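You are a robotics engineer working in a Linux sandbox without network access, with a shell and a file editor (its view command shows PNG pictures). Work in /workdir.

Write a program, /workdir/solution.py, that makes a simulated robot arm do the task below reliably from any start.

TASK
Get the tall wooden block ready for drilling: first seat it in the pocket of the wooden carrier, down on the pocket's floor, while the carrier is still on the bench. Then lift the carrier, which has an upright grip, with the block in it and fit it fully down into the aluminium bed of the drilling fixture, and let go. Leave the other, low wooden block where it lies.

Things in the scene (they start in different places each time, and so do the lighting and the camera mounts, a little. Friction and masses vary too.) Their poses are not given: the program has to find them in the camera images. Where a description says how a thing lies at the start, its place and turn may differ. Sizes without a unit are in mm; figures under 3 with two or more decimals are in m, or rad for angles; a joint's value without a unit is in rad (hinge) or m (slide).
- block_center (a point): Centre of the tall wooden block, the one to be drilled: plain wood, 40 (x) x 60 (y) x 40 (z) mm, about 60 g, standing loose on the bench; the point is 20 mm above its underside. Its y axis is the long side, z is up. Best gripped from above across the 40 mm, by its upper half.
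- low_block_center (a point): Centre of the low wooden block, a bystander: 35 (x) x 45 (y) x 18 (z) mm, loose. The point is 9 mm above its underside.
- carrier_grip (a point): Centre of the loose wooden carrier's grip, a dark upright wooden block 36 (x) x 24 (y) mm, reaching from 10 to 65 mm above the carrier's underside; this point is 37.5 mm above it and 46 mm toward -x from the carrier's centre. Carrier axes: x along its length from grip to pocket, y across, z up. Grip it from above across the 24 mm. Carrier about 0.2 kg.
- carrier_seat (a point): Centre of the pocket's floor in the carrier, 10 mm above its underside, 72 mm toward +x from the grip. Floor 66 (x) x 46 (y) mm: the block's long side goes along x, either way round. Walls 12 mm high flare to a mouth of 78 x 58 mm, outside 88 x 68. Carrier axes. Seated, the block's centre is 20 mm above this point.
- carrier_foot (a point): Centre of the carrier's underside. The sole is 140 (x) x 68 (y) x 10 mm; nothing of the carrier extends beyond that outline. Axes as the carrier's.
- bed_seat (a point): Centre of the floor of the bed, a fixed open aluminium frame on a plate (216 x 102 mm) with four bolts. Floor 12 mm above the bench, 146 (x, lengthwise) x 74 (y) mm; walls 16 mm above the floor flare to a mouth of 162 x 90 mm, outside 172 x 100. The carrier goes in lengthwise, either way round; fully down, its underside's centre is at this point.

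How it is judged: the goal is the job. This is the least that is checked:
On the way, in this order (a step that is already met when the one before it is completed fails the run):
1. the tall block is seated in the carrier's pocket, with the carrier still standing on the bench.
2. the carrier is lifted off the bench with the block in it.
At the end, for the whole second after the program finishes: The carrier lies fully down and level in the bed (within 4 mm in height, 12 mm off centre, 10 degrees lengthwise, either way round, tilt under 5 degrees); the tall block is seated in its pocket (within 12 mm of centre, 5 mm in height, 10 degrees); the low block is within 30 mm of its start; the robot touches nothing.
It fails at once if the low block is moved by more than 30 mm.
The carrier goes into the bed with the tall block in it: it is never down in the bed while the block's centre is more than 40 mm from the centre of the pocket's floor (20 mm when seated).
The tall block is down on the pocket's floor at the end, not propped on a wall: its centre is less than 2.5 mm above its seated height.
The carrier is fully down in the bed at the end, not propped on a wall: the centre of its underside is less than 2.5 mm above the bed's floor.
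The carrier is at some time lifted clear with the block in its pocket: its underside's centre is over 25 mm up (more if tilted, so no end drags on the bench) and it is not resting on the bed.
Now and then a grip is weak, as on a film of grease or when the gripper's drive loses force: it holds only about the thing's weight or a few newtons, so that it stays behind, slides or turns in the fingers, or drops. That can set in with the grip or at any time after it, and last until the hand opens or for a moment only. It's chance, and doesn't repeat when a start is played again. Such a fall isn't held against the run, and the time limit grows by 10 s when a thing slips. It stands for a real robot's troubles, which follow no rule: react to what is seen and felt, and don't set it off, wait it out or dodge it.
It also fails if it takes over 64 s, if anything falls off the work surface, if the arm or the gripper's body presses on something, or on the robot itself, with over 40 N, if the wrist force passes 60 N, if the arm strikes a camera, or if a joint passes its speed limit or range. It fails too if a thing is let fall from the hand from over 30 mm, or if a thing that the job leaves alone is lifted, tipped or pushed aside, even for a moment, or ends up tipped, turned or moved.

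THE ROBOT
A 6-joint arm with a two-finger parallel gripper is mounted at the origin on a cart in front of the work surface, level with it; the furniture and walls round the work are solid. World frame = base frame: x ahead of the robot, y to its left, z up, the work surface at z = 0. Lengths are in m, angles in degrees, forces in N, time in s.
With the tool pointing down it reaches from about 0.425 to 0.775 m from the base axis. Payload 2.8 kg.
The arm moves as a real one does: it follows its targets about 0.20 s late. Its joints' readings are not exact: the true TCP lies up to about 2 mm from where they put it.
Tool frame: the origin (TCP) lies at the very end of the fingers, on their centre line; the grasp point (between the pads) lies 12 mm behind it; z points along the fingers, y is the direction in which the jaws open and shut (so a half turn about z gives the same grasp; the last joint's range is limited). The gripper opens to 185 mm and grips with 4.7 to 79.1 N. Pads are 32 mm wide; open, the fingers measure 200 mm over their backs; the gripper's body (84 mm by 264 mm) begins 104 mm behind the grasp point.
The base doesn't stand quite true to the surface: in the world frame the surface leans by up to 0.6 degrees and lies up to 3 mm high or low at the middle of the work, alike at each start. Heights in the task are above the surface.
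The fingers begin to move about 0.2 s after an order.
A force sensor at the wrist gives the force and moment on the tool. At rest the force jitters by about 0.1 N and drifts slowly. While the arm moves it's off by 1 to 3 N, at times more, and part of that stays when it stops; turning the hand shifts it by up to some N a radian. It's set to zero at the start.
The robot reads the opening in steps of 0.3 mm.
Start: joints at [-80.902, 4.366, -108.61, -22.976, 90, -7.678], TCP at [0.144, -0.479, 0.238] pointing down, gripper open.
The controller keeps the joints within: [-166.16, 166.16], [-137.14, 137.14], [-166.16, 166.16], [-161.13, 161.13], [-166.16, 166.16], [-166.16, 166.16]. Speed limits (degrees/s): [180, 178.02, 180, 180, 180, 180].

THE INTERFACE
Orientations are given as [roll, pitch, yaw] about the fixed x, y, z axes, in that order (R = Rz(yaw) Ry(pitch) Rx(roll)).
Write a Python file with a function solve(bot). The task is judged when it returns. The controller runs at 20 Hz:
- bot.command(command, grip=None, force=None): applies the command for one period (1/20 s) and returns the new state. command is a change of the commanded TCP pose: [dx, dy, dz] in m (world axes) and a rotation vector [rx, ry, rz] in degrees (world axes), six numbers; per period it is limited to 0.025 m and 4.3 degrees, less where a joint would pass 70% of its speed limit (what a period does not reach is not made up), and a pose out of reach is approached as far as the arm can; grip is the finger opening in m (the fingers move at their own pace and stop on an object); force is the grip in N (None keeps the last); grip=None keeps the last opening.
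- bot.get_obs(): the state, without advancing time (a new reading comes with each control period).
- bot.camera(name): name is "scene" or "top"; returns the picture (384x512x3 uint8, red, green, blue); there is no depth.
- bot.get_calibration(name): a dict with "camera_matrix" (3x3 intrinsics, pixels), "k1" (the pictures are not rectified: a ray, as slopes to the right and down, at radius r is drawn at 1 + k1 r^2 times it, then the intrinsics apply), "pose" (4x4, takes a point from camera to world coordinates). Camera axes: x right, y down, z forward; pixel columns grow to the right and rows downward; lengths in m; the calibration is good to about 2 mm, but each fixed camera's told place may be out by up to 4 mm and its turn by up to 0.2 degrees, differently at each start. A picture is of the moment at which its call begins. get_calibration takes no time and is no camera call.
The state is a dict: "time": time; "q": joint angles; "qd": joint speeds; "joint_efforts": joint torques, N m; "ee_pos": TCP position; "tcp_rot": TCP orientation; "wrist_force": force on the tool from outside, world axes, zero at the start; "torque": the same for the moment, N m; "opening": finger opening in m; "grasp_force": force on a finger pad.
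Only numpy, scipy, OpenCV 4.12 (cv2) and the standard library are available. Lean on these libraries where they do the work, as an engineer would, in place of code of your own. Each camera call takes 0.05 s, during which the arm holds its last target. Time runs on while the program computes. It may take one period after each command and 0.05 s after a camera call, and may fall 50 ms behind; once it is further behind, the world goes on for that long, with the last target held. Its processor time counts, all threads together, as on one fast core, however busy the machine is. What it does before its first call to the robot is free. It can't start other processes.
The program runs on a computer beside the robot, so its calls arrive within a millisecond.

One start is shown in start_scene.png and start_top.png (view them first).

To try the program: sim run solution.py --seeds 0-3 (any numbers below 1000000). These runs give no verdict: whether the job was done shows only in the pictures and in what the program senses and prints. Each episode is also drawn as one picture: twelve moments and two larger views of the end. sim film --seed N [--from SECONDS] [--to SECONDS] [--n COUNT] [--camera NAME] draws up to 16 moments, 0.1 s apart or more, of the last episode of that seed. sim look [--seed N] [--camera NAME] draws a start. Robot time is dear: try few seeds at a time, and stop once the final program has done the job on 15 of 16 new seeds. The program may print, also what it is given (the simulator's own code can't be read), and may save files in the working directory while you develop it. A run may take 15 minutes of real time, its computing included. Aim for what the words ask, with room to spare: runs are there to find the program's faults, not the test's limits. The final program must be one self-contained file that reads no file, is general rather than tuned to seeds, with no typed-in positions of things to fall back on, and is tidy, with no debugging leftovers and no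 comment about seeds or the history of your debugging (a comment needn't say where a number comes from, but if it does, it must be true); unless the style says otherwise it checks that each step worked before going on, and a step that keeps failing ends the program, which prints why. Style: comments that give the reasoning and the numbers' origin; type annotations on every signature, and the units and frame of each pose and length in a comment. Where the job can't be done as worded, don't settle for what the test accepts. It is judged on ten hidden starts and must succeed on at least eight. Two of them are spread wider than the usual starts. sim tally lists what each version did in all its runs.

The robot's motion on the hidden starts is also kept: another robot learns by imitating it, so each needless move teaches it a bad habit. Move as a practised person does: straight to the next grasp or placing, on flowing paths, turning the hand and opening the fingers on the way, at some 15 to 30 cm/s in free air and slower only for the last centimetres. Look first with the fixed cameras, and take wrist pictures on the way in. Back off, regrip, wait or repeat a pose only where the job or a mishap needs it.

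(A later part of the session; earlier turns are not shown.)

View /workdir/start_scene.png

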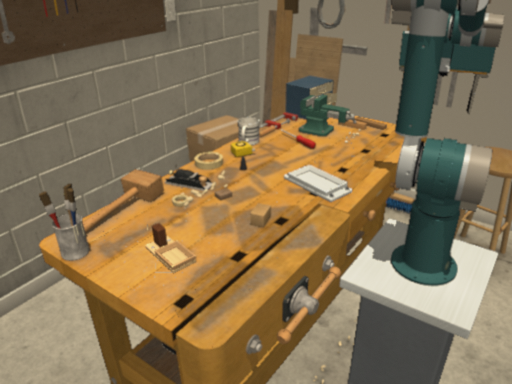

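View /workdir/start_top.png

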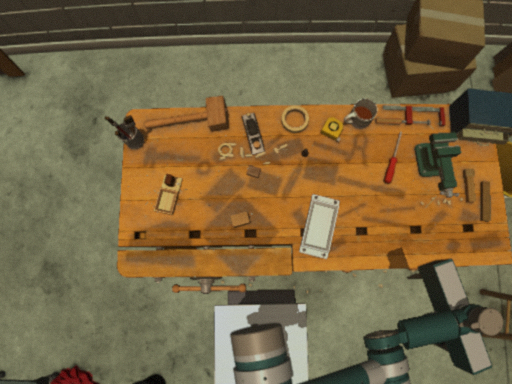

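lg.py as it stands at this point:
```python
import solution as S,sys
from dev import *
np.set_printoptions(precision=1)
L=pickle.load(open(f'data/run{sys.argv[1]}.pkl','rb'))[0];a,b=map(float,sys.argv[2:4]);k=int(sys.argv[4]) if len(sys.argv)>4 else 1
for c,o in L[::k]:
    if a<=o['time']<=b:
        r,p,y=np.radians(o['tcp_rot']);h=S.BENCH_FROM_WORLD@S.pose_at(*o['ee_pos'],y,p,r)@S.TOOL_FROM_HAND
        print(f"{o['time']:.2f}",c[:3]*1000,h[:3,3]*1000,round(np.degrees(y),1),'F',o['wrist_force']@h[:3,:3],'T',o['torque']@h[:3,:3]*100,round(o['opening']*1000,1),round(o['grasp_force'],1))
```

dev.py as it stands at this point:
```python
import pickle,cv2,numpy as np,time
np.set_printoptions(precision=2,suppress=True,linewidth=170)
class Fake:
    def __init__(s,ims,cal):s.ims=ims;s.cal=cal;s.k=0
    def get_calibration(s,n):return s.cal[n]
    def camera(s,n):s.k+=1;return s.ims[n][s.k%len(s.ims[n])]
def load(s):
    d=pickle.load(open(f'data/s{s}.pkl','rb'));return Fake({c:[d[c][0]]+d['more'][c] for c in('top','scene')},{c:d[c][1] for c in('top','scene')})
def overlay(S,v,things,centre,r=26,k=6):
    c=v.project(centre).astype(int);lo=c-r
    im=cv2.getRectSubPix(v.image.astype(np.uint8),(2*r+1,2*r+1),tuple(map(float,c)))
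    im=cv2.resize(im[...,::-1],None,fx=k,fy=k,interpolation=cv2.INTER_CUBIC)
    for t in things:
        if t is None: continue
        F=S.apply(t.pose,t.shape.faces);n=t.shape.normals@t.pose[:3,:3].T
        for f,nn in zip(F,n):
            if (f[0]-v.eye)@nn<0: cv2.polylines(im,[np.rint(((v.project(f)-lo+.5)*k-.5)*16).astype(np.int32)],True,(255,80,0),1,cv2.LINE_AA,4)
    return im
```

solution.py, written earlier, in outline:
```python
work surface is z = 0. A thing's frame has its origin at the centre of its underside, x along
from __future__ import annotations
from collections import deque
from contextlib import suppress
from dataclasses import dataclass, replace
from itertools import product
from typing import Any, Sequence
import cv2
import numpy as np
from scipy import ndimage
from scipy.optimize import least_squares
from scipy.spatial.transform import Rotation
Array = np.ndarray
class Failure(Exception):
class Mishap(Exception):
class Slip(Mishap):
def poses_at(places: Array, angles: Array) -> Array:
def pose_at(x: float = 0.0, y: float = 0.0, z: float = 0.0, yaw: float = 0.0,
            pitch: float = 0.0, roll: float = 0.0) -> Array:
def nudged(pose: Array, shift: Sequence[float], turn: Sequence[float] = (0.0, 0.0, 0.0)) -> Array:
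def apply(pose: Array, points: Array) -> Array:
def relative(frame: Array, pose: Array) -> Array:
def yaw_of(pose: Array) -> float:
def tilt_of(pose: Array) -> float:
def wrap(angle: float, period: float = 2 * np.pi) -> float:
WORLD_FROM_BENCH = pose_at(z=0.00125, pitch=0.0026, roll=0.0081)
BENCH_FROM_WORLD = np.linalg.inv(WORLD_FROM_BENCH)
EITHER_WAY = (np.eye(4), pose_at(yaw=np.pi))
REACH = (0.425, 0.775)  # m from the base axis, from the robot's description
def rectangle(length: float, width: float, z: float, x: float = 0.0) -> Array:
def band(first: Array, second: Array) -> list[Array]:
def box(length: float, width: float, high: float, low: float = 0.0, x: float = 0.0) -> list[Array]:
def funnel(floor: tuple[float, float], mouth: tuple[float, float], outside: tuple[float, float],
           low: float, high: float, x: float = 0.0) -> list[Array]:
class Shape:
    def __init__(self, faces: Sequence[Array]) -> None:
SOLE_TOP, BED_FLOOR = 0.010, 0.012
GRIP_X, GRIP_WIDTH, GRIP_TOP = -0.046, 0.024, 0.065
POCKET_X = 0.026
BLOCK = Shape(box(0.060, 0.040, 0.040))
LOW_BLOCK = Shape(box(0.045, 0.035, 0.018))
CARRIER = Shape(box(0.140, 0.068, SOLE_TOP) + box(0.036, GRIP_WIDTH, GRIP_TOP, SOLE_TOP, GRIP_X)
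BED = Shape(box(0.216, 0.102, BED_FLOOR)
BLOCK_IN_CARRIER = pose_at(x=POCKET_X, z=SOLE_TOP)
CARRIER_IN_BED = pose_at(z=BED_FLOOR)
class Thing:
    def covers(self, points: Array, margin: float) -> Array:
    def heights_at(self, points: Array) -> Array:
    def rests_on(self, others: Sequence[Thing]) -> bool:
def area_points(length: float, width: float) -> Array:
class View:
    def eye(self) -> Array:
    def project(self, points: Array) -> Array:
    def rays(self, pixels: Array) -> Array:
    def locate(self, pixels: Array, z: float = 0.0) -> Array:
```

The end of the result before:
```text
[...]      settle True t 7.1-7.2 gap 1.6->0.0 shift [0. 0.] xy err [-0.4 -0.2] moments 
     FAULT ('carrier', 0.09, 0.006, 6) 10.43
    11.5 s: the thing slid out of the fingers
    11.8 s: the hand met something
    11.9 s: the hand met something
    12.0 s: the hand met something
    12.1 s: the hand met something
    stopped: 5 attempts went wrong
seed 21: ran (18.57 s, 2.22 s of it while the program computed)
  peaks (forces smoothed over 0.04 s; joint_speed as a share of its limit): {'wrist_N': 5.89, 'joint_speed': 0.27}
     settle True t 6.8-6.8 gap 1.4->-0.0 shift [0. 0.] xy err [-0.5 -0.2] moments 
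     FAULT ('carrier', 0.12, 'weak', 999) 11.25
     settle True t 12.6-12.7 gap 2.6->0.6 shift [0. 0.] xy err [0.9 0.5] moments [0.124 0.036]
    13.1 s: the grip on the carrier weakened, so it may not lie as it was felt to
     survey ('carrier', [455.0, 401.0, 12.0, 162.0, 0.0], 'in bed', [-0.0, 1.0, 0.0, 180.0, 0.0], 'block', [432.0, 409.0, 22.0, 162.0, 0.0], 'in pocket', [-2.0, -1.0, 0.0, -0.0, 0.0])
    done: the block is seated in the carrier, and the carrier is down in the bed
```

```bash
cd /workdir; python3 lg.py 16 4.6 5.5 2;echo; python3 lg.py 17 6.9 8.7;echo; python3 lg.py 20 10.4 12.2;echo; python3 lg.py 19 27.3 30.4 2; cat > sv.py <<'E'
import solution as S,sys
from dev import *
out=[]
for s in sys.argv[1:]:
    for vs,old,new in pickle.load(open(f'data/run{s}.pkl','rb'))[2]:
        V=[S.View(**v) for v in vs];c,b=new or old[1:3];th=[S.Thing(S.CARRIER,c),S.Thing(S.BLOCK,b)] if new else []
        out.append(np.hstack([overlay(S,v,t,(c[:3,3]+b[:3,3])/2+[0,0,.02],34,7) for v in V for t in([],th)]))
cv2.imwrite('pics/z.png',np.vstack(out))
E
python3 sv.py 17 19
```

View /workdir/pics/z.png

```text
4.68 [ 0.  -0.   5.4] [550.6  90.5  21.3] 26.1 F [ 3.2  1.5 -0.4] T [  5.7 -14.8   3.8] 39.9 6.6
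4.78 [ 0.  -0.1  8.3] [548.1  90.4  22.1] 26.1 F [ 3.9  1.6 -1.5] T [  5.1 -19.3   4.9] 39.9 3.8
4.88 [0.  0.1 8.7] [545.5  90.4  30.2] 26.1 F [ 3.   1.5 -2. ] T [  6.2 -15.2   4. ] 39.9 3.8
4.98 [-0.2  1.8  8.4] [545.9  90.6  44.9] 26.1 F [ 3.4  1.7 -0.8] T [  8.8 -19.4   4.6] 26.5 0.0
5.08 [0. 0. 0.] [547.2  90.9  61.5] 26.0 F [4.2 2.1 0.2] T [  7.9 -18.2   4.4] 3.4 0.0
5.18 [0. 0. 0.] [548.5  91.7  73. ] 25.8 F [3.7 1.7 1.2] T [  7.5 -18.2   4.2] 0.6 0.0
5.28 [0. 0. 0.] [548.4  92.2  76.8] 25.7 F [ 3.5  1.9 -0.1] T [  7.3 -16.7   3.1] 12.2 0.0
5.38 [0. 0. 0.] [548.3  92.5  77.9] 25.6 F [ 3.5  1.6 -0.1] T [  6.6 -16.5   4.2] 30.0 0.0
5.48 [0. 0. 0.] [548.7  92.7  78.8] 25.6 F [ 3.6  1.7 -0.1] T [  6.3 -17.4   3.8] 48.7 0.0

6.93 [ 0.3 -6.4 -3.1] [ 571.5 -273.7   97.9] 23.1 F [-1.1 -2.1 -0.4] T [ 0.3 -6.5 -5.7] 39.9 15.0
6.98 [ 0.2 -4.7 -5. ] [ 572.2 -284.1   97.6] 26.0 F [-1.6 -2.5 -0.8] T [-1.4 -6.1 -4.9] 39.9 15.0
7.03 [ 0.1 -3.1 -6.7] [ 572.8 -293.2   96.5] 28.5 F [-2.9 -1.8  0.2] T [-2.3 -5.  -5.4] 39.9 15.0
7.08 [ 0.1 -1.8 -7.7] [ 573.4 -300.9   94.4] 30.6 F [-3.  -1.5  0.5] T [-10.4  -6.5  -6.2] 39.9 15.0
7.13 [ 0.  -0.9 -7.8] [ 572.9 -306.6   90. ] 32.3 F [-3.4 -1.6 -0.6] T [ 1.4 -2.6 -5.8] 39.9 15.0
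7.18 [ 0.  -0.3 -7. ] [ 572.6 -310.9   84.4] 33.6 F [-3.2 -2.   0.7] T [-2.3 -5.5 -6.6] 39.9 15.0
7.23 [-0.  -0.  -5.6] [ 572.6 -314.2   78.1] 34.5 F [-2.8 -1.3  1.2] T [-1.2 -7.4 -6.2] 43.4 0.0
7.28 [-0.  0. -4.] [ 572.8 -316.4   71.6] 35.2 F [-2.4 -0.7 -0.4] T [ 4.5 -6.  -6.3] 44.9 0.0
7.33 [-0.   0.  -2.7] [ 573.4 -318.4   65.6] 35.7 F [-2.  -1.2 -0.7] T [ 4.  -9.2 -7.5] 45.6 0.0
7.38 [-0.   0.  -1.9] [ 574.1 -320.1   60.5] 36.0 F [-2.  -1.3 -0.2] T [ 2.  -8.7 -6.4] 45.9 0.0
7.43 [-0.   0.  -1.7] [ 574.7 -321.5   56.1] 36.2 F [-1.9 -1.2 -0.7] T [ 3.9 -9.1 -6.6] 45.9 0.0
7.48 [-0.   0.  -1.7] [ 575.1 -322.5   52.8] 36.3 F [-1.7 -1.4 -0.2] T [ 2.6 -9.6 -5.9] 41.8 0.0
7.53 [-0.   0.  -1.7] [ 575.1 -323.1   49.8] 36.4 F [-1.8  0.1  3.7] T [-61.8 -19.1  -6.8] 34.3 6.2
7.58 [0.1 0.5 7. ] [ 576.7 -324.8   49.8] 36.4 F [-4.   6.3 25.8] T [225.7  22.9  -6.8] 25.6 12.9
7.63 [ 0.  -0.   1.5] [ 577.3 -325.2   49.8] 36.4 F [-2.2  5.5 24.9] T [211.9  -6.9 -22.9] 16.5 12.2
7.68 [0. 0. 0.] [ 577.3 -325.2   49.8] 36.4 F [-1.3  6.2 23.5] T [205.9 -17.3 -21.4] 7.5 12.0
7.73 [0. 0. 0.] [ 577.3 -325.2   49.8] 36.4 F [-2.2  6.4 23. ] T [219.   -5.  -20.2] 2.8 11.5
7.78 [0. 0. 0.] [ 577.3 -325.2   49.9] 36.5 F [-1.5  3.9 15.5] T [149.3 -19.6 -17.1] 0.9 7.6
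7.83 [0. 0. 0.] [ 577.2 -325.3   49.9] 36.5 F [-2.3 -2.8 10.9] T [-30.4   1.5  -8. ] 5.0 5.5
7.88 [0. 0. 0.] [ 576.9 -325.    49.7] 36.5 F [-2.4  5.4 14.6] T [141.8   3.3 -18.3] 12.5 7.3
7.93 [0. 0. 0.] [ 576.7 -324.9   49.7] 36.5 F [-2.6  3.3 12.3] T [ 97.9   2.5 -19.2] 21.2 6.1
7.98 [0. 0. 0.] [ 576.6 -324.8   49.8] 36.5 F [-2.4  2.7 11.5] T [ 77.2  -5.4 -14.8] 30.6 5.7
8.03 [0. 0. 0.] [ 576.5 -324.8   49.7] 36.5 F [-2.1  2.8 11.3] T [ 78.8  -6.5 -16.6] 39.9 5.7
8.08 [0. 0. 0.] [ 576.5 -324.7   49.7] 36.5 F [-2.2  2.7 11.2] T [ 71.2  -7.3 -15.9] 49.3 5.5
8.13 [0. 0. 0.] [ 576.5 -324.7   49.7] 36.5 F [-2.4  2.3 11.1] T [ 60.4  -3.2 -16.5] 58.0 5.5
8.18 [ 0.  -0.   0.3] [ 576.5 -324.7   49.7] 36.5 F [-2.4  2.6 11.4] T [ 69.3  -0.7 -16.3] 61.8 5.6
8.23 [ 0.  -0.   1.3] [ 576.5 -324.7   49.7] 36.5 F [-2.5  2.9 12.1] T [ 71.1  -2.4 -16.6] 63.3 5.9
8.28 [ 0.  -0.   3.1] [ 576.4 -324.6   49.7] 36.5 F [-1.4  1.4  9.8] T [ 43.  -27.6 -12.2] 63.6 4.8
8.33 [ 0.  -0.   5.2] [ 576.  -324.5   49.8] 36.5 F [-1.5 -2.5  4.5] T [-39.  -27.7  -4.1] 64.0 2.3
8.38 [ 0.  -0.1  7. ] [ 575.2 -323.8   50. ] 36.5 F [-1.9 -2.3  0.4] T [-12.  -15.7  -6.3] 64.0 0.4
8.43 [  1.1  -0.  -16.8] [ 573.6 -322.7   50.6] 36.5 F [-3.1 -0.7 -2. ] T [ 8.6 -8.8 -7.1] 64.0 0.0
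8.48 [ 0.  -0.   0.3] [ 573.2 -322.5   52.7] 36.5 F [-2.7 -0.4  0.7] T [11.  -8.6 -7.9] 64.0 0.0
8.53 [-1.9  1.3  2.5] [ 573.3 -322.5   53.2] 36.5 F [-2.4 -0.9 -1.1] T [ 6.5 -9.5 -7.2] 64.0 0.0
8.58 [ 0.  -0.   0.3] [ 573.4 -322.6   53.2] 36.5 F [-2.5 -1.1  0.2] T [  5.6 -10.7  -7.9] 64.0 0.0
8.63 [ 0.  -0.   1.3] [ 573.6 -322.8   53.4] 36.5 F [-2.6 -1.3  0.3] T [  4.1 -12.5  -6.9] 64.0 0.0
8.68 [ 0. -0.  3.] [ 574.1 -323.2   53.9] 36.5 F [-2.3 -1.2  0.2] T [ 2.7 -9.3 -7.1] 64.0 0.0

10.43 [ -3.1 -11.4  -0.1] [ 498.2 -140.9  107.7] -141.8 F [-2.   3.9 -2.6] T [ 8.4 -8.5 -8.9] 24.0 35.9
10.47 [ -2.8 -10.1  -0.4] [ 494.3 -153.7  107.8] -144.2 F [-1.7  5.  -2.5] T [  9.8 -11.1  -9.2] 24.0 35.9
10.53 [-2.3 -8.5 -1.3] [ 490.4 -165.8  107.9] -146.6 F [-2.2  5.5 -3.1] T [ 11.7 -13.2  -9.2] 24.0 35.9
10.57 [-1.9 -6.7 -2.9] [ 486.4 -177.1  107.9] -148.7 F [-2.3  4.6 -1.6] T [  9.8 -15.5  -9.3] 24.0 35.9
10.62 [-1.4 -4.9 -4.8] [ 482.9 -187.2  107.4] -150.7 F [-2.1  3.9 -2.7] T [  4.6 -15.5  -9.6] 24.0 35.9
10.68 [-0.9 -3.3 -6.5] [ 480.5 -196.6  106.6] -152.4 F [-2.4  4.3 -0.1] T [11.1 -5.4 -9.5] 27.1 0.0
10.72 [-0.6 -1.9 -7.4] [ 478.9 -204.8  105. ] -153.9 F [-2.2  4.9  1.3] T [ 8.8 -5.5 -9.1] 29.0 0.0
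10.78 [-0.3 -0.9 -7.5] [ 478.2 -211.8  102.1] -155.1 F [-3.2  4.3  0.9] T [  8.6  -7.6 -10.3] 29.6 0.0
10.82 [-0.1 -0.3 -6.7] [ 478.4 -217.5   98.2] -156.0 F [-3.   4.9  1. ] T [ 12.3  -1.  -10.6] 30.0 0.0
10.88 [-0. -0. -0.] [ 478.5 -221.7   93. ] -156.6 F [-3.   5.3  1.4] T [13.9  2.4 -9.3] 30.0 0.0
10.93 [-0.  0. -0.] [ 477.6 -223.9   86.6] -157.1 F [-3.3  4.6 -0.4] T [11.2  1.  -9.5] 30.0 0.0
10.97 [-0.   0.  -0.1] [ 476.3 -224.9   81. ] -157.3 F [-3.3  4.6 -1.9] T [  8.   -0.2 -10.2] 25.9 0.0
11.03 [-0.   0.  -0.3] [ 475.5 -225.3   77.1] -157.5 F [-3.8  4.5 -1.2] T [  5.2   2.2 -10.1] 18.4 0.0
11.07 [-0.   0.  -0.6] [ 476.8 -227.2   76.8] -157.6 F [-1.  -1.5 22.2] T [-170.4  -68.9    2.3] 9.7 10.8
11.12 [ 0.  -0.1  7. ] [ 477.6 -227.5   76.8] -157.7 F [  2.1 -12.5  32.9] T [-426.7 -130.9  -10.2] 3.7 16.2
11.18 [0. 0. 0.] [ 477.8 -227.5   76.8] -157.7 F [-1.2 -8.3 29. ] T [-322.7  -64.7   -9.3] 1.6 14.0
11.22 [0. 0. 0.] [ 477.8 -227.5   76.9] -157.7 F [-4.3 -4.2 18.5] T [-222.8    3.5   -8.1] 0.6 9.1
11.28 [0. 0. 0.] [ 477.4 -227.4   76.9] -157.7 F [-5.6  5.   9.1] T [ 15.1  54.9 -10.7] 0.3 4.4
11.32 [0. 0. 0.] [ 476.9 -227.3   76.9] -157.8 F [-3.7  6.4  7.7] T [ 52.6  10.1 -13.7] 4.4 3.7
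11.38 [0. 0. 0.] [ 476.4 -227.2   77. ] -157.8 F [-4.   8.   9.7] T [124.   34.2  -9.3] 12.2 7.4
11.43 [0. 0. 0.] [ 476.7 -228.2   78.2] -157.8 F [-5.2 14.2 19.6] T [209.3  50.4  -5.5] 20.9 9.5
11.47 [0. 0. 0.] [ 477.1 -229.2   79.5] -157.8 F [-3.1 14.2 22.3] T [193.  -10.   -2.4] 30.0 10.4
11.53 [0. 0. 0.] [ 477.5 -230.2   80.6] -157.9 F [-1.3 14.8 28.4] T [181.9 -56.7   3.7] 39.3 13.0
11.57 [ 0.  -0.   0.3] [ 477.7 -230.7   81.3] -157.9 F [-0.3 12.9 26.8] T [139.3 -78.2   6.3] 44.9 12.3
11.62 [ 0.  -0.   1.3] [ 477.7 -230.8   81.5] -157.9 F [-0.9 12.3 26.9] T [128.9 -69.8   4.7] 46.8 12.5
11.68 [ 0.  -0.   2.9] [ 477.7 -230.8   81.6] -157.9 F [-1.4 11.5 24.1] T [115.9 -58.    3.7] 47.4 11.2
11.72 [-0.  -0.1  4.9] [ 477.4 -230.5   81.7] -157.9 F [-5.5 10.7 21.3] T [ 98.4  49.2 -10.1] 47.7 9.9
11.78 [-0.2 -0.3  6.4] [ 476.7 -229.6   81.9] -157.9 F [-7.5  8.3 14.2] T [ 67.7 103.4 -17.7] 47.7 6.6
11.82 [  2.4  -3.4 -10.7] [ 475.1 -228.3   82.3] -157.9 F [-5.5  4.7  3.6] T [ 25.3  45.5 -14.7] 48.0 1.4
11.88 [ 0.  -0.   0.3] [ 473.5 -227.3   82.8] -157.9 F [-3.3  3.   0.1] T [ -5.3  -1.2 -10.6] 48.0 0.0
11.93 [-3.2  2.3  0.6] [ 473.7 -227.4   83.1] -157.9 F [-3.   3.5 -1.4] T [ 0.5 -0.7 -9.8] 48.0 0.0
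11.97 [ 0.  -0.   0.3] [ 474.4 -228.1   83.9] -157.9 F [-3.6  4.8  0.6] T [ 8.4  5.7 -9. ] 48.0 0.0
12.03 [ 1.  -0.8  0.8] [ 474.5 -228.3   83.9] -157.9 F [-3.3  4.2 -0.6] T [  2.1   1.4 -11.2] 48.0 0.0
12.07 [ 0.  -0.   0.3] [ 474.4 -228.4   83.9] -157.9 F [-3.3  4.3 -0.3] T [  2.6   1.  -10.5] 48.0 0.0
12.12 [-0.  -0.3 -0.2] [ 474.4 -228.5   83.9] -158.0 F [-3.6  4.3 -0.2] T [  4.4   1.7 -10.1] 48.0 0.0

27.33 [-0.   0.  -0.4] [451.6  15.2  29.8] -28.1 F [-1.8 -0.5  3.4] T [-18.1  19.1  -3.1] 60.2 15.0
27.43 [0. 0. 0.] [452.2  15.1  29.7] -28.1 F [-2.1 -0.7  8.7] T [-35.7  36.2  -4.7] 59.9 15.0
27.53 [0. 0. 0.] [452.2  15.1  29.7] -28.1 F [-2.1 -0.8  8.4] T [-33.7  31.9  -3.9] 59.9 15.0
27.63 [0. 0. 0.] [452.2  15.2  29.6] -28.1 F [0.1 0.1 0.7] T [ 3.1 -6.2  1.3] 71.8 0.0
27.73 [ 0.  -0.   0.3] [451.9  15.2  29.4] -28.1 F [-0.5 -0.3  0.2] T [ 1.8 -0.6  1.4] 82.4 0.0
27.83 [ 0. -0.  3.] [450.6  15.3  28.7] -28.1 F [-0.5 -0.4 -0.2] T [ 1.3 -0.3  1.4] 83.9 0.0
27.93 [0.1 0.  6.7] [449.1  15.5  29.7] -28.1 F [ 0.1 -0.2 -0.6] T [ 1.7 -4.9  0.4] 79.9 0.0
28.03 [0.2 0.3 7.7] [446.1  16.   34.7] -28.1 F [-1.1  1.1 -1.2] T [22.4  7.3  1.2] 63.6 0.0
28.13 [0.5 0.9 5. ] [445.6  16.1  45.5] -28.5 F [-0.2 -0.4 -1.3] T [ 0.4 -0.   1. ] 59.9 15.0
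28.23 [0.9 1.7 1.3] [447.5  16.   59. ] -30.0 F [-1.2 -0.6 -0.8] T [ 0.9 -1.4  1.6] 59.9 15.0
28.33 [1.2 2.3 0. ] [449.6  16.6  69.2] -32.9 F [ 0.  -1.   0.1] T [-2.7 -3.5  0.6] 59.9 15.0
28.43 [1.4 2.6 0. ] [451.2  19.4  73.6] -37.4 F [-0.2 -0.5 -0.2] T [-1.2 -3.1  1.7] 59.9 15.0
28.53 [1.4 2.6 0. ] [452.9  23.4  74.9] -43.3 F [-0.1 -0.  -1.3] T [-2.4 -1.2  0.6] 59.9 15.0
28.63 [1.4 2.6 0. ] [455.7  28.2  76.4] -50.0 F [-0.  -0.5 -1. ] T [ 0.2 -0.5  0.5] 59.9 15.0
28.73 [1.4 2.6 0. ] [459.   33.2  77.7] -57.2 F [ 0.5 -0.2 -0.3] T [ 1.  -1.4  0.8] 59.9 15.0
28.83 [1.4 2.6 0. ] [461.7  38.4  77.8] -64.6 F [ 0.6 -1.1 -0. ] T [-17.   -7.4   0.8] 59.9 15.0
28.93 [1.4 2.6 0. ] [464.4  43.6  77.7] -72.1 F [-0.4 -0.4 -1.1] T [-15.  -10.   -0.5] 59.9 15.0
29.03 [1.4 2.6 0. ] [467.3  48.8  77.7] -79.5 F [ 0.3 -0.5 -0.9] T [-14.  -11.8   0.1] 59.9 15.0
29.13 [1.4 2.6 0. ] [470.2  54.   77.8] -87.0 F [ 0.8 -0.3 -0.7] T [-11.  -13.6  -0.1] 59.9 15.0
29.23 [1.2 2.3 0. ] [473.1  59.2  77.8] -94.5 F [ 1.  -0.6 -0.4] T [ -2.9 -15.8  -1.3] 59.9 15.0
29.33 [ 0.9  1.7 -1.3] [475.9  64.1  77.8] -101.5 F [ 0.3 -0.2 -0.8] T [ -3.4 -16.6  -2. ] 59.9 15.0
29.43 [ 0.5  1.  -5. ] [478.5  68.5  77.3] -107.6 F [1.  0.5 0.8] T [  1.5 -13.5  -3.3] 59.9 15.0
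29.53 [ 0.2  0.4 -7. ] [479.4  71.8  73. ] -112.3 F [ 1.2  0.4 -0.2] T [ -3.5 -17.   -1.3] 59.9 15.0
29.63 [ 0.   0.1 -5.3] [482.8  74.   65.8] -115.3 F [ 0.5  0.5 -0.4] T [ -3.6 -15.3  -0.7] 59.9 15.0
29.73 [-0.   0.  -3.3] [485.   75.2  55.4] -117.0 F [ 1.1  1.6 -0.2] T [  1.4 -12.5  -1.5] 59.9 15.0
29.83 [-0.   0.  -1.4] [485.8  75.7  46. ] -117.7 F [ 4.7 -6.6 28.1] T [-212.1 -107.2    5.1] 59.9 15.0
29.93 [ 0.  -0.   0.3] [487.6  76.1  41.7] -118.0 F [-0.3  0.8 27.2] T [-26.3   9.7   1.7] 59.9 15.0
30.03 [ 0.  -0.   0.3] [486.2  76.   42. ] -118.0 F [-0.5  2.3  7.5] T [47.6 22.6  0.1] 59.9 15.0
30.13 [ 0.  -0.   3.1] [485.8  76.   41.9] -118.0 F [ 0.6 -0.3 11.4] T [-16.4 -10.7  -0.9] 59.9 15.0
30.23 [ 0.  -0.1  6.9] [484.8  76.   42.3] -118.0 F [-0.2  1.3  0. ] T [12.7  5.9 -1.8] 59.9 15.0
30.33 [ -4.2   0.1 -23.2] [483.1  76.   46.7] -118.0 F [ 0.5  0.1 -2.4] T [-6.1 -4.8 -0.1] 59.9 15.0
```

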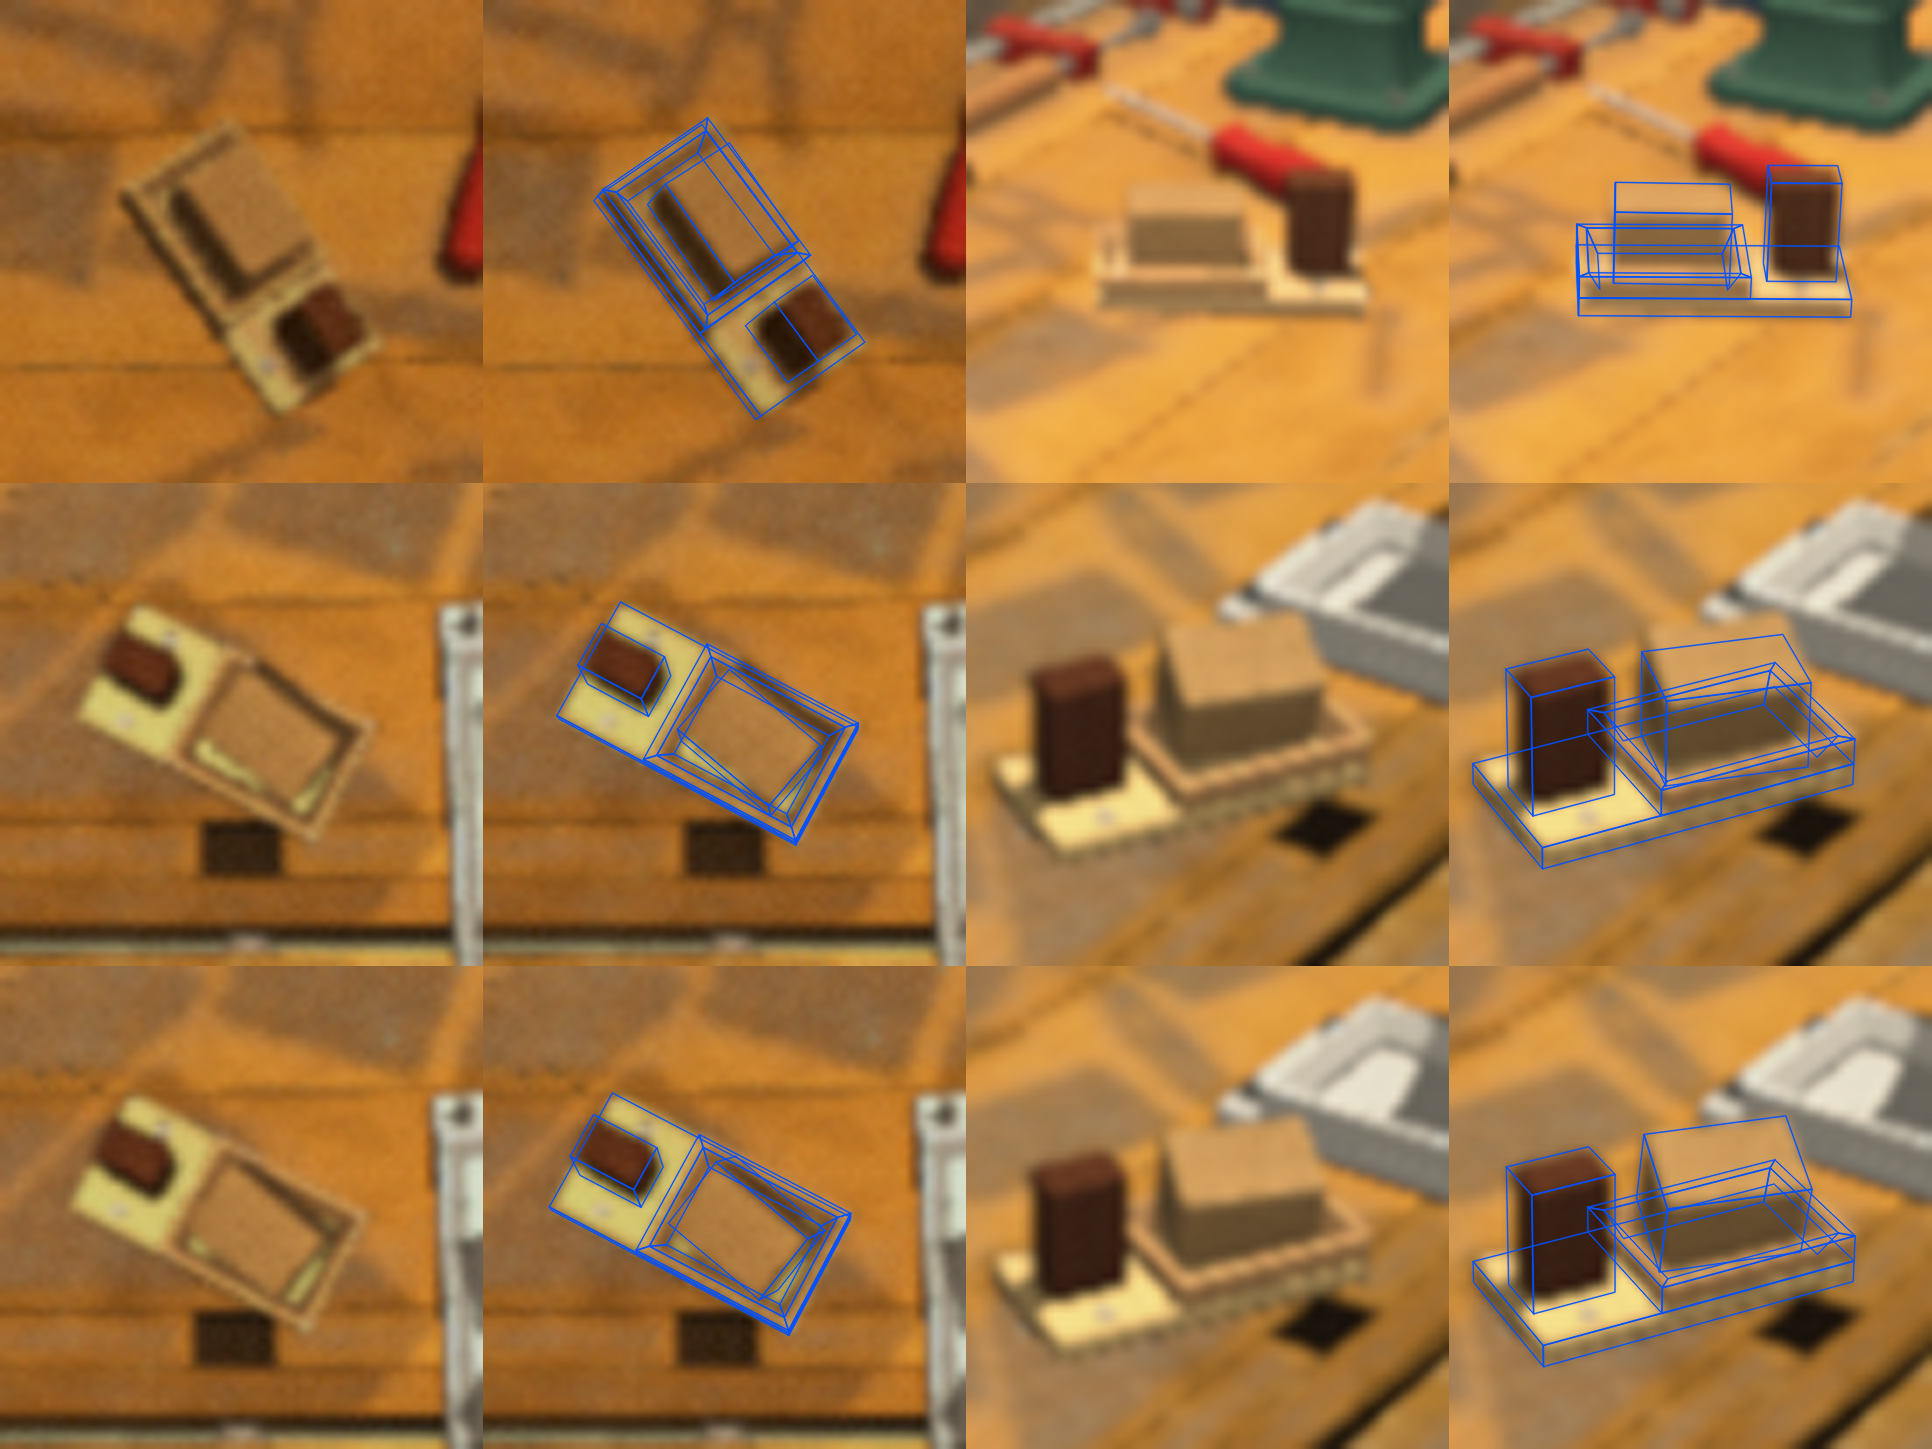

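```bash
cd /workdir; mkdir -p keep; for s in 16 17 18 19 21 10; do cp data/run$s.pkl keep/a$s.pkl; done; cat > t12.py <<'E'
import solution as S,sys
from dev import *
np.set_printoptions(precision=0)
d=lambda p:np.r_[p[:3,3]*1000,np.degrees([S.yaw_of(p),S.tilt_of(p)])]
def fitted(self,shape,pose,others,freedom=S.ON_LEVEL):
    r=F(self,shape,pose,others,freedom);t,m=S.fit(self.views,S.Thing(shape,pose),others,freedom)
    if self.doubt(t,m)<.5:print('   ','B' if shape is S.BLOCK else 'C',len(freedom),d(pose),'->',d(t.pose),f'doubt {r[0]:.2f} {self.doubt(t,m):.2f} mis {m:.2f} edge {self.edge_scores(shape,t.pose[None])[0,0]:.2f}')
    return r
F=S.Look.fitted;S.Look.fitted=fitted
for f in sys.argv[1:]:
    for vs,old,new in pickle.load(open(f,'rb'))[2]:
        sc=S.Scene(*[None if p is None else S.Thing(sh,p) for sh,p in zip((S.BED,S.CARRIER,S.BLOCK,S.LOW_BLOCK),old)])
        print(f);r=S.later_survey(S.Look(*[S.View(**v) for v in vs]),sc)
        if r:print('  =>',d(r.carrier.pose),d(r.block.pose),S.is_seated(r.block,r.pocket),S.is_seated(r.carrier,r.berth))
E
python3 t12.py keep/a19.pkl keep/a17.pkl keep/a18.pkl keep/a21.pkl keep/a10.pkl
```

```text
keep/a19.pkl
    C 3 [ 464.   36.    0. -120.    0.] -> [ 463.   39.    0. -120.    0.] doubt 0.21 0.21 mis 1.74 edge 0.45
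    C 3 [ 417. -129.   12.    2.    0.] -> [ 416. -122.   12.   -1.    0.] doubt inf 0.46 mis 2.40 edge 0.30
    C 6 [ 372. -138.   33.  133.   31.] -> [ 375. -140.   32.  134.   31.] doubt inf 0.29 mis 1.63 edge 0.35
    C 6 [ 362. -137.   26.  151.   29.] -> [ 366. -141.   23.  142.   26.] doubt inf 0.38 mis 1.72 edge 0.28
    C 6 [ 371. -136.   36.  135.   30.] -> [ 374. -139.   33.  135.   30.] doubt inf 0.29 mis 1.64 edge 0.36
    C 6 [ 416. -233.   23.  -81.   10.] -> [ 417. -234.   21.  -81.   16.] doubt 0.45 0.45 mis 2.23 edge 0.29
    B 3 [ 450.   17.   10. -120.    0.] -> [ 449.   15.   10. -130.    0.] doubt 0.27 0.27 mis 1.66 edge 0.43
    B 6 [456.   2.  10.  60.  15.] -> [459.   5.  13.  52.  17.] doubt inf 0.07 mis 0.67 edge 0.48
    B 6 [454.  17.  15.  54.   8.] -> [459.   5.  14.  52.  18.] doubt inf 0.06 mis 0.69 edge 0.49
    B 6 [453.  22.  18.  60.  11.] -> [459.   5.  14.  52.  18.] doubt inf 0.06 mis 0.68 edge 0.49
    B 6 [456.  21.  21.  61.  17.] -> [453.  16.  25.  52.  23.] doubt inf 0.26 mis 0.91 edge 0.44
  => [ 463.   38.    0. -118.    0.] [ 449.   15.   10. -130.    0.] False False
keep/a19.pkl
    C 3 [ 461.   36.    0. -120.    0.] -> [ 462.   39.    0. -118.    0.] doubt 0.24 0.24 mis 1.90 edge 0.45
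    C 6 [816. 138.  40.   2.  20.] -> [816. 139.  34.   7.   9.] doubt inf 0.35 mis 1.78 edge 0.32
    C 6 [824. 142.  42.   9.  25.] -> [822. 139.  35.   9.  13.] doubt inf 0.37 mis 1.85 edge 0.31
    C 6 [831. 140.  38.   3.  24.] -> [828. 139.  35.  10.  18.] doubt inf 0.38 mis 1.98 edge 0.32
    C 6 [828. 148.  40.  10.  24.] -> [836. 146.  29.  10.  21.] doubt 0.39 0.39 mis 2.02 edge 0.31
    B 3 [ 450.   16.   10. -118.    0.] -> [ 445.   19.   10. -131.    0.] doubt inf 0.28 mis 1.54 edge 0.40
    B 6 [453.  23.  17.  56.  12.] -> [456.   9.  15.  50.  19.] doubt 0.10 0.10 mis 0.91 edge 0.48
    B 6 [462.  18.  17.  60.  23.] -> [456.   8.  15.  50.  19.] doubt 0.10 0.10 mis 0.94 edge 0.48
    B 6 [441.  11.  16.  41.  16.] -> [456.   9.  15.  50.  19.] doubt 0.10 0.10 mis 0.93 edge 0.48
    B 6 [448.  18.  16.  48.   8.] -> [456.   9.  15.  49.  19.] doubt 0.10 0.10 mis 0.94 edge 0.48
    B 6 [442.  11.  16.  42.  16.] -> [449.  18.  25.  49.  21.] doubt inf 0.28 mis 1.06 edge 0.42
    B 6 [456.   9.  16.  49.  20.] -> [456.   9.  15.  50.  19.] doubt 0.10 0.10 mis 0.93 edge 0.48
    B 6 [448.  17.  15.  52.  12.] -> [449.  19.  25.  49.  21.] doubt inf 0.28 mis 1.07 edge 0.42
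    B 6 [440.  11.  17.  42.  18.] -> [449.  18.  25.  49.  22.] doubt inf 0.28 mis 1.06 edge 0.42
  => [ 463.   38.    0. -118.    0.] [456.   9.  15.  50.  19.] False False
keep/a17.pkl
    C 3 [ 575. -363.    0.   30.    0.] -> [ 577. -364.    0.   33.    0.] doubt 0.17 0.17 mis 1.43 edge 0.45
    C 3 [417. 272.  12.   5.   0.] -> [416. 274.  12.   6.   0.] doubt 0.25 0.25 mis 1.22 edge 0.33
    B 3 [376. 385.   0.  96.   0.] -> [378. 385.   0.  90.   0.] doubt 0.38 0.38 mis 1.24 edge 0.36
    B 3 [ 598. -350.   10.   33.    0.] -> [ 596. -356.   10.   32.    0.] doubt 0.07 0.07 mis 0.87 edge 0.50
    B 6 [ 593. -358.   10.   27.    7.] -> [ 595. -356.   10.   31.    2.] doubt 0.01 0.01 mis 0.77 edge 0.54
    B 3 [ 595. -356.   12.   31.    0.] -> [ 596. -355.   12.   32.    0.] doubt 0.10 0.10 mis 0.98 edge 0.48
    B 3 [ 595. -356.   10.   31.    0.] -> [ 595. -356.   10.   32.    0.] doubt 0.07 0.07 mis 0.86 edge 0.50
    B 6 [ 593. -357.   12.   27.    8.] -> [ 595. -355.   10.   31.    2.] doubt 0.02 0.02 mis 0.79 edge 0.53
    B 3 [ 595. -355.   12.   31.    0.] -> [ 596. -355.   12.   32.    0.] doubt 0.10 0.10 mis 0.97 edge 0.48
    B 3 [ 595. -355.   10.   31.    0.] -> [ 595. -355.   10.   32.    0.] doubt 0.07 0.07 mis 0.86 edge 0.49
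    B 6 [ 609. -369.   10.   36.   19.] -> [ 594. -356.   10.   31.    3.] doubt 0.00 0.00 mis 0.79 edge 0.55
    B 3 [ 594. -356.   12.   31.    0.] -> [ 596. -355.   12.   32.    0.] doubt 0.10 0.10 mis 0.97 edge 0.48
    B 3 [ 594. -356.   10.   31.    0.] -> [ 595. -355.   10.   32.    0.] doubt 0.07 0.07 mis 0.87 edge 0.49
    B 6 [ 589. -357.    2.   31.   18.] -> [ 594. -356.   10.   30.    4.] doubt 0.00 0.00 mis 0.74 edge 0.54
    B 3 [ 594. -356.   10.   30.    0.] -> [ 595. -356.   10.   32.    0.] doubt 0.07 0.07 mis 0.86 edge 0.49
    B 6 [ 593. -357.   10.   27.    6.] -> [ 595. -356.   10.   31.    2.] doubt 0.01 0.01 mis 0.78 edge 0.54
    B 3 [ 595. -356.   12.   31.    0.] -> [ 596. -355.   12.   32.    0.] doubt 0.10 0.10 mis 0.98 edge 0.48
    B 3 [ 595. -356.   10.   31.    0.] -> [ 595. -356.   10.   32.    0.] doubt 0.07 0.07 mis 0.86 edge 0.49
    B 6 [ 593. -358.   10.   27.    9.] -> [ 595. -356.   10.   31.    2.] doubt 0.01 0.01 mis 0.77 edge 0.54
    B 3 [ 595. -356.   12.   31.    0.] -> [ 595. -355.   12.   32.    0.] doubt 0.09 0.09 mis 0.96 edge 0.48
    B 3 [ 595. -356.   10.   31.    0.] -> [ 595. -355.   10.   32.    0.] doubt 0.07 0.07 mis 0.86 edge 0.49
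    B 6 [ 594. -358.   12.   27.    7.] -> [ 595. -356.   10.   31.    2.] doubt 0.00 0.00 mis 0.76 edge 0.54
    B 3 [ 595. -356.   12.   31.    0.] -> [ 595. -355.   12.   32.    0.] doubt 0.09 0.09 mis 0.96 edge 0.48
    B 3 [ 595. -356.   10.   31.    0.] -> [ 595. -355.   10.   32.    0.] doubt 0.07 0.07 mis 0.86 edge 0.49
    B 6 [ 608. -369.    9.   30.   19.] -> [ 595. -356.   10.   31.    2.] doubt 0.01 0.01 mis 0.76 edge 0.54
    B 3 [ 595. -356.   12.   31.    0.] -> [ 596. -355.   12.   32.    0.] doubt 0.10 0.10 mis 0.97 edge 0.48
    B 3 [ 595. -356.   10.   31.    0.] -> [ 595. -355.   10.   32.    0.] doubt 0.07 0.07 mis 0.87 edge 0.49
  => [ 576. -364.    0.   33.    0.] [ 596. -356.   10.   32.    0.] True False
keep/a18.pkl
    C 3 [ 651.  163.    0. -144.    0.] -> [ 650.  164.    0. -148.    0.] doubt 0.04 0.04 mis 0.79 edge 0.48
    C 3 [ 590. -268.   12. -176.    0.] -> [ 585. -267.   12. -177.    0.] doubt 0.44 0.44 mis 2.17 edge 0.28
    B 3 [430. 127.   0.  96.   0.] -> [429. 126.   0.  98.   0.] doubt -0.00 -0.00 mis 0.63 edge 0.55
  => [ 650.  165.    0. -148.    0.] [429. 126.   0.  98.   0.] False False
keep/a18.pkl
    C 3 [ 597. -266.    0.  180.    0.] -> [ 597. -266.    0. -178.    0.] doubt inf 0.19 mis 1.57 edge 0.45
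    C 3 [ 596. -268.   12. -176.    0.] -> [ 595. -266.   12. -178.    0.] doubt 0.21 0.21 mis 1.89 edge 0.47
    C 6 [ 599. -270.   10. -173.   12.] -> [ 601. -271.    3. -175.   11.] doubt inf 0.17 mis 1.55 edge 0.46
    C 6 [ 597. -267.   10. -177.    9.] -> [ 601. -269.    3. -178.   12.] doubt inf 0.16 mis 1.54 edge 0.47
    C 6 [ 592. -263.   19. -179.    4.] -> [ 600. -265.    8. -175.    8.] doubt inf 0.19 mis 1.85 edge 0.48
    C 6 [ 602. -276.    7. -169.   17.] -> [ 604. -281.    2. -169.   17.] doubt inf 0.22 mis 1.57 edge 0.42
    B 3 [ 295. -362.    0.   24.    0.] -> [ 297. -357.    0.   26.    0.] doubt 0.43 0.43 mis 1.23 edge 0.30
    B 3 [ 569. -267.   22. -178.    0.] -> [ 569. -266.   22. -177.    0.] doubt 0.17 0.17 mis 1.24 edge 0.46
    B 6 [ 570. -277.   17.    4.    9.] -> [ 569. -268.   22.    4.    4.] doubt 0.17 0.17 mis 1.19 edge 0.45
    B 3 [ 569. -268.   22.    4.    0.] -> [ 568. -266.   22.    4.    0.] doubt 0.17 0.17 mis 1.25 edge 0.46
    B 6 [ 569. -276.   17.    4.    7.] -> [ 574. -275.   15.    4.    2.] doubt inf 0.21 mis 1.24 edge 0.44
    B 3 [ 574. -275.   12.    4.    0.] -> [ 576. -278.   12.    7.    0.] doubt inf 0.23 mis 1.26 edge 0.42
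    B 6 [ 578. -279.   22.    6.   16.] -> [ 574. -275.   15.    4.    2.] doubt inf 0.20 mis 1.23 edge 0.44
    B 6 [ 578. -249.   18.    6.   26.] -> [ 574. -247.   19.    3.   26.] doubt inf 0.27 mis 2.21 edge 0.50
    B 6 [ 564. -266.   23.    6.    9.] -> [ 569. -268.   22.    3.    4.] doubt 0.18 0.18 mis 1.20 edge 0.44
    B 3 [ 569. -268.   22.    3.    0.] -> [ 568. -266.   22.    4.    0.] doubt 0.17 0.17 mis 1.25 edge 0.46
    B 6 [ 561. -250.   18.   -3.   23.] -> [ 569. -268.   22.    4.    4.] doubt 0.18 0.18 mis 1.20 edge 0.44
    B 3 [ 569. -268.   22.    4.    0.] -> [ 568. -266.   22.    4.    0.] doubt 0.17 0.17 mis 1.25 edge 0.46
    B 6 [ 567. -275.   17.    3.    7.] -> [ 569. -268.   22.    4.    4.] doubt 0.18 0.18 mis 1.21 edge 0.44
    B 3 [ 569. -268.   22.    4.    0.] -> [ 568. -266.   22.    4.    0.] doubt 0.16 0.16 mis 1.22 edge 0.46
    B 6 [ 559. -268.   21.   -5.   12.] -> [ 569. -268.   22.    3.    4.] doubt 0.18 0.18 mis 1.20 edge 0.44
    B 3 [ 569. -268.   22.    3.    0.] -> [ 568. -266.   22.    4.    0.] doubt 0.17 0.17 mis 1.26 edge 0.46
    B 6 [ 590. -267.   21.   25.   13.] -> [ 587. -256.   23.   26.   12.] doubt inf 0.49 mis 2.41 edge 0.43
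    B 6 [ 596. -257.   19.   97.   30.] -> [ 591. -253.   15.  100.   30.] doubt inf 0.37 mis 2.24 edge 0.43
    B 6 [ 593. -267.    4.   26.   16.] -> [ 584. -248.   20.   21.   23.] doubt inf 0.50 mis 2.61 edge 0.38
  => [ 593. -265.   12. -177.    0.] [ 568. -266.   22.    4.    0.] True True
keep/a21.pkl
    C 3 [458. 405.   0. 162.   0.] -> [457. 405.   0. 163.   0.] doubt inf 0.19 mis 1.50 edge 0.43
    C 3 [376. 230.   0.  90.   0.] -> [378. 224.   0.  91.   0.] doubt 0.37 0.37 mis 2.12 edge 0.34
    C 3 [455. 400.  12. 162.   0.] -> [455. 401.  12. 162.   0.] doubt 0.16 0.16 mis 1.68 edge 0.49
    C 6 [375. 305.  20.  90.  23.] -> [375. 310.  17.  87.  24.] doubt inf 0.27 mis 1.41 edge 0.34
    C 6 [373. 265.  10. -71.  29.] -> [380. 262.   9. -63.  45.] doubt inf 0.42 mis 2.20 edge 0.31
    C 6 [373. 299.  17.  79.  22.] -> [360. 301.  19.  76.  22.] doubt inf 0.20 mis 1.09 edge 0.36
    C 6 [371. 296.  19.  75.  28.] -> [369. 298.  20.  75.  24.] doubt inf 0.22 mis 1.22 edge 0.37
    B 3 [430. 409.  22. 162.   0.] -> [432. 409.  22. 162.   0.] doubt -0.07 -0.07 mis 0.74 edge 0.61
    B 6 [431. 410.  24. 161.   1.] -> [432. 410.  23. 162.   1.] doubt -0.07 -0.07 mis 0.75 edge 0.61
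    B 3 [432. 410.  22. 162.   0.] -> [432. 409.  22. 162.   0.] doubt -0.07 -0.07 mis 0.75 edge 0.61
    B 6 [441. 405.  21. 162.   5.] -> [432. 410.  23. 162.   1.] doubt -0.07 -0.07 mis 0.75 edge 0.61
    B 3 [432. 410.  22. 162.   0.] -> [432. 409.  22. 162.   0.] doubt -0.07 -0.07 mis 0.75 edge 0.61
    B 6 [429. 412.  23. 160.   3.] -> [432. 410.  23. 162.   1.] doubt -0.07 -0.07 mis 0.74 edge 0.61
    B 3 [432. 410.  22. 162.   0.] -> [432. 409.  22. 162.   0.] doubt -0.07 -0.07 mis 0.74 edge 0.61
    B 6 [429. 420.  31. 169.  18.] -> [432. 410.  23. 162.   1.] doubt -0.07 -0.07 mis 0.74 edge 0.61
    B 3 [432. 410.  22. 162.   0.] -> [432. 409.  22. 162.   0.] doubt -0.07 -0.07 mis 0.75 edge 0.61
    B 6 [572. 349.   8.  64.  16.] -> [590. 337.   9.  71.  43.] doubt inf 0.45 mis 0.94 edge 0.16
  => [455. 401.  12. 162.   0.] [432. 409.  22. 162.   0.] True True
keep/a10.pkl
    C 3 [ 584. -309.    0.   30.    0.] -> [ 583. -309.    0.   31.    0.] doubt 0.20 0.20 mis 1.61 edge 0.44
    C 3 [ 429.  203.   12. -164.    0.] -> [ 426.  202.   12. -164.    0.] doubt 0.28 0.28 mis 1.29 edge 0.31
    B 3 [ 605. -296.   10.   31.    0.] -> [ 604. -293.   10.   30.    0.] doubt 0.13 0.13 mis 1.13 edge 0.47
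    B 6 [ 606. -292.   11.   31.    1.] -> [ 606. -293.   11.   31.    3.] doubt 0.10 0.10 mis 0.96 edge 0.49
    B 3 [ 606. -293.   12.   31.    0.] -> [ 604. -293.   12.   30.    0.] doubt 0.18 0.18 mis 1.41 edge 0.47
    B 3 [ 606. -293.   10.   31.    0.] -> [ 604. -293.   10.   30.    0.] doubt 0.14 0.14 mis 1.14 edge 0.47
    B 6 [ 608. -296.    9.   32.    3.] -> [ 606. -293.   11.   31.    3.] doubt 0.10 0.10 mis 0.95 edge 0.48
    B 3 [ 606. -293.   12.   31.    0.] -> [ 604. -293.   12.   30.    0.] doubt 0.18 0.18 mis 1.41 edge 0.47
    B 3 [ 606. -293.   10.   31.    0.] -> [ 604. -293.   10.   30.    0.] doubt 0.14 0.14 mis 1.15 edge 0.47
    B 6 [ 596. -278.   22.   31.   23.] -> [ 606. -293.   11.   31.    3.] doubt 0.10 0.10 mis 0.96 edge 0.48
    B 3 [ 606. -293.   12.   31.    0.] -> [ 604. -293.   12.   30.    0.] doubt 0.18 0.18 mis 1.41 edge 0.47
    B 3 [ 606. -293.   10.   31.    0.] -> [ 604. -293.   10.   30.    0.] doubt 0.15 0.15 mis 1.19 edge 0.47
    B 6 [ 605. -294.   11.   31.    2.] -> [ 606. -293.   11.   31.    4.] doubt 0.10 0.10 mis 0.95 edge 0.48
    B 3 [ 606. -293.   12.   31.    0.] -> [ 604. -293.   12.   30.    0.] doubt 0.18 0.18 mis 1.42 edge 0.47
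    B 3 [ 606. -293.   10.   31.    0.] -> [ 604. -293.   10.   30.    0.] doubt 0.14 0.14 mis 1.13 edge 0.47
    B 6 [ 609. -300.   10.   31.    7.] -> [ 606. -293.   11.   31.    3.] doubt 0.10 0.10 mis 0.95 edge 0.48
    B 3 [ 606. -293.   12.   31.    0.] -> [ 604. -293.   12.   30.    0.] doubt 0.18 0.18 mis 1.42 edge 0.47
    B 3 [ 606. -293.   10.   31.    0.] -> [ 604. -293.   10.   30.    0.] doubt 0.14 0.14 mis 1.15 edge 0.47
    B 6 [ 595. -278.   22.   31.   24.] -> [ 606. -293.   11.   31.    3.] doubt 0.10 0.10 mis 0.94 edge 0.48
    B 3 [ 606. -293.   12.   31.    0.] -> [ 604. -293.   12.   30.    0.] doubt 0.18 0.18 mis 1.41 edge 0.47
    B 3 [ 606. -293.   10.   31.    0.] -> [ 604. -293.   10.   30.    0.] doubt 0.14 0.14 mis 1.13 edge 0.47
    B 6 [ 605. -290.   10.   32.    6.] -> [ 606. -293.   11.   31.    3.] doubt 0.10 0.10 mis 0.95 edge 0.48
    B 3 [ 606. -293.   12.   31.    0.] -> [ 604. -293.   12.   30.    0.] doubt 0.18 0.18 mis 1.41 edge 0.47
    B 3 [ 606. -293.   10.   31.    0.] -> [ 604. -293.   10.   30.    0.] doubt 0.14 0.14 mis 1.14 edge 0.47
  => [ 582. -308.    0.   30.    0.] [ 604. -293.   10.   30.    0.] True False
```

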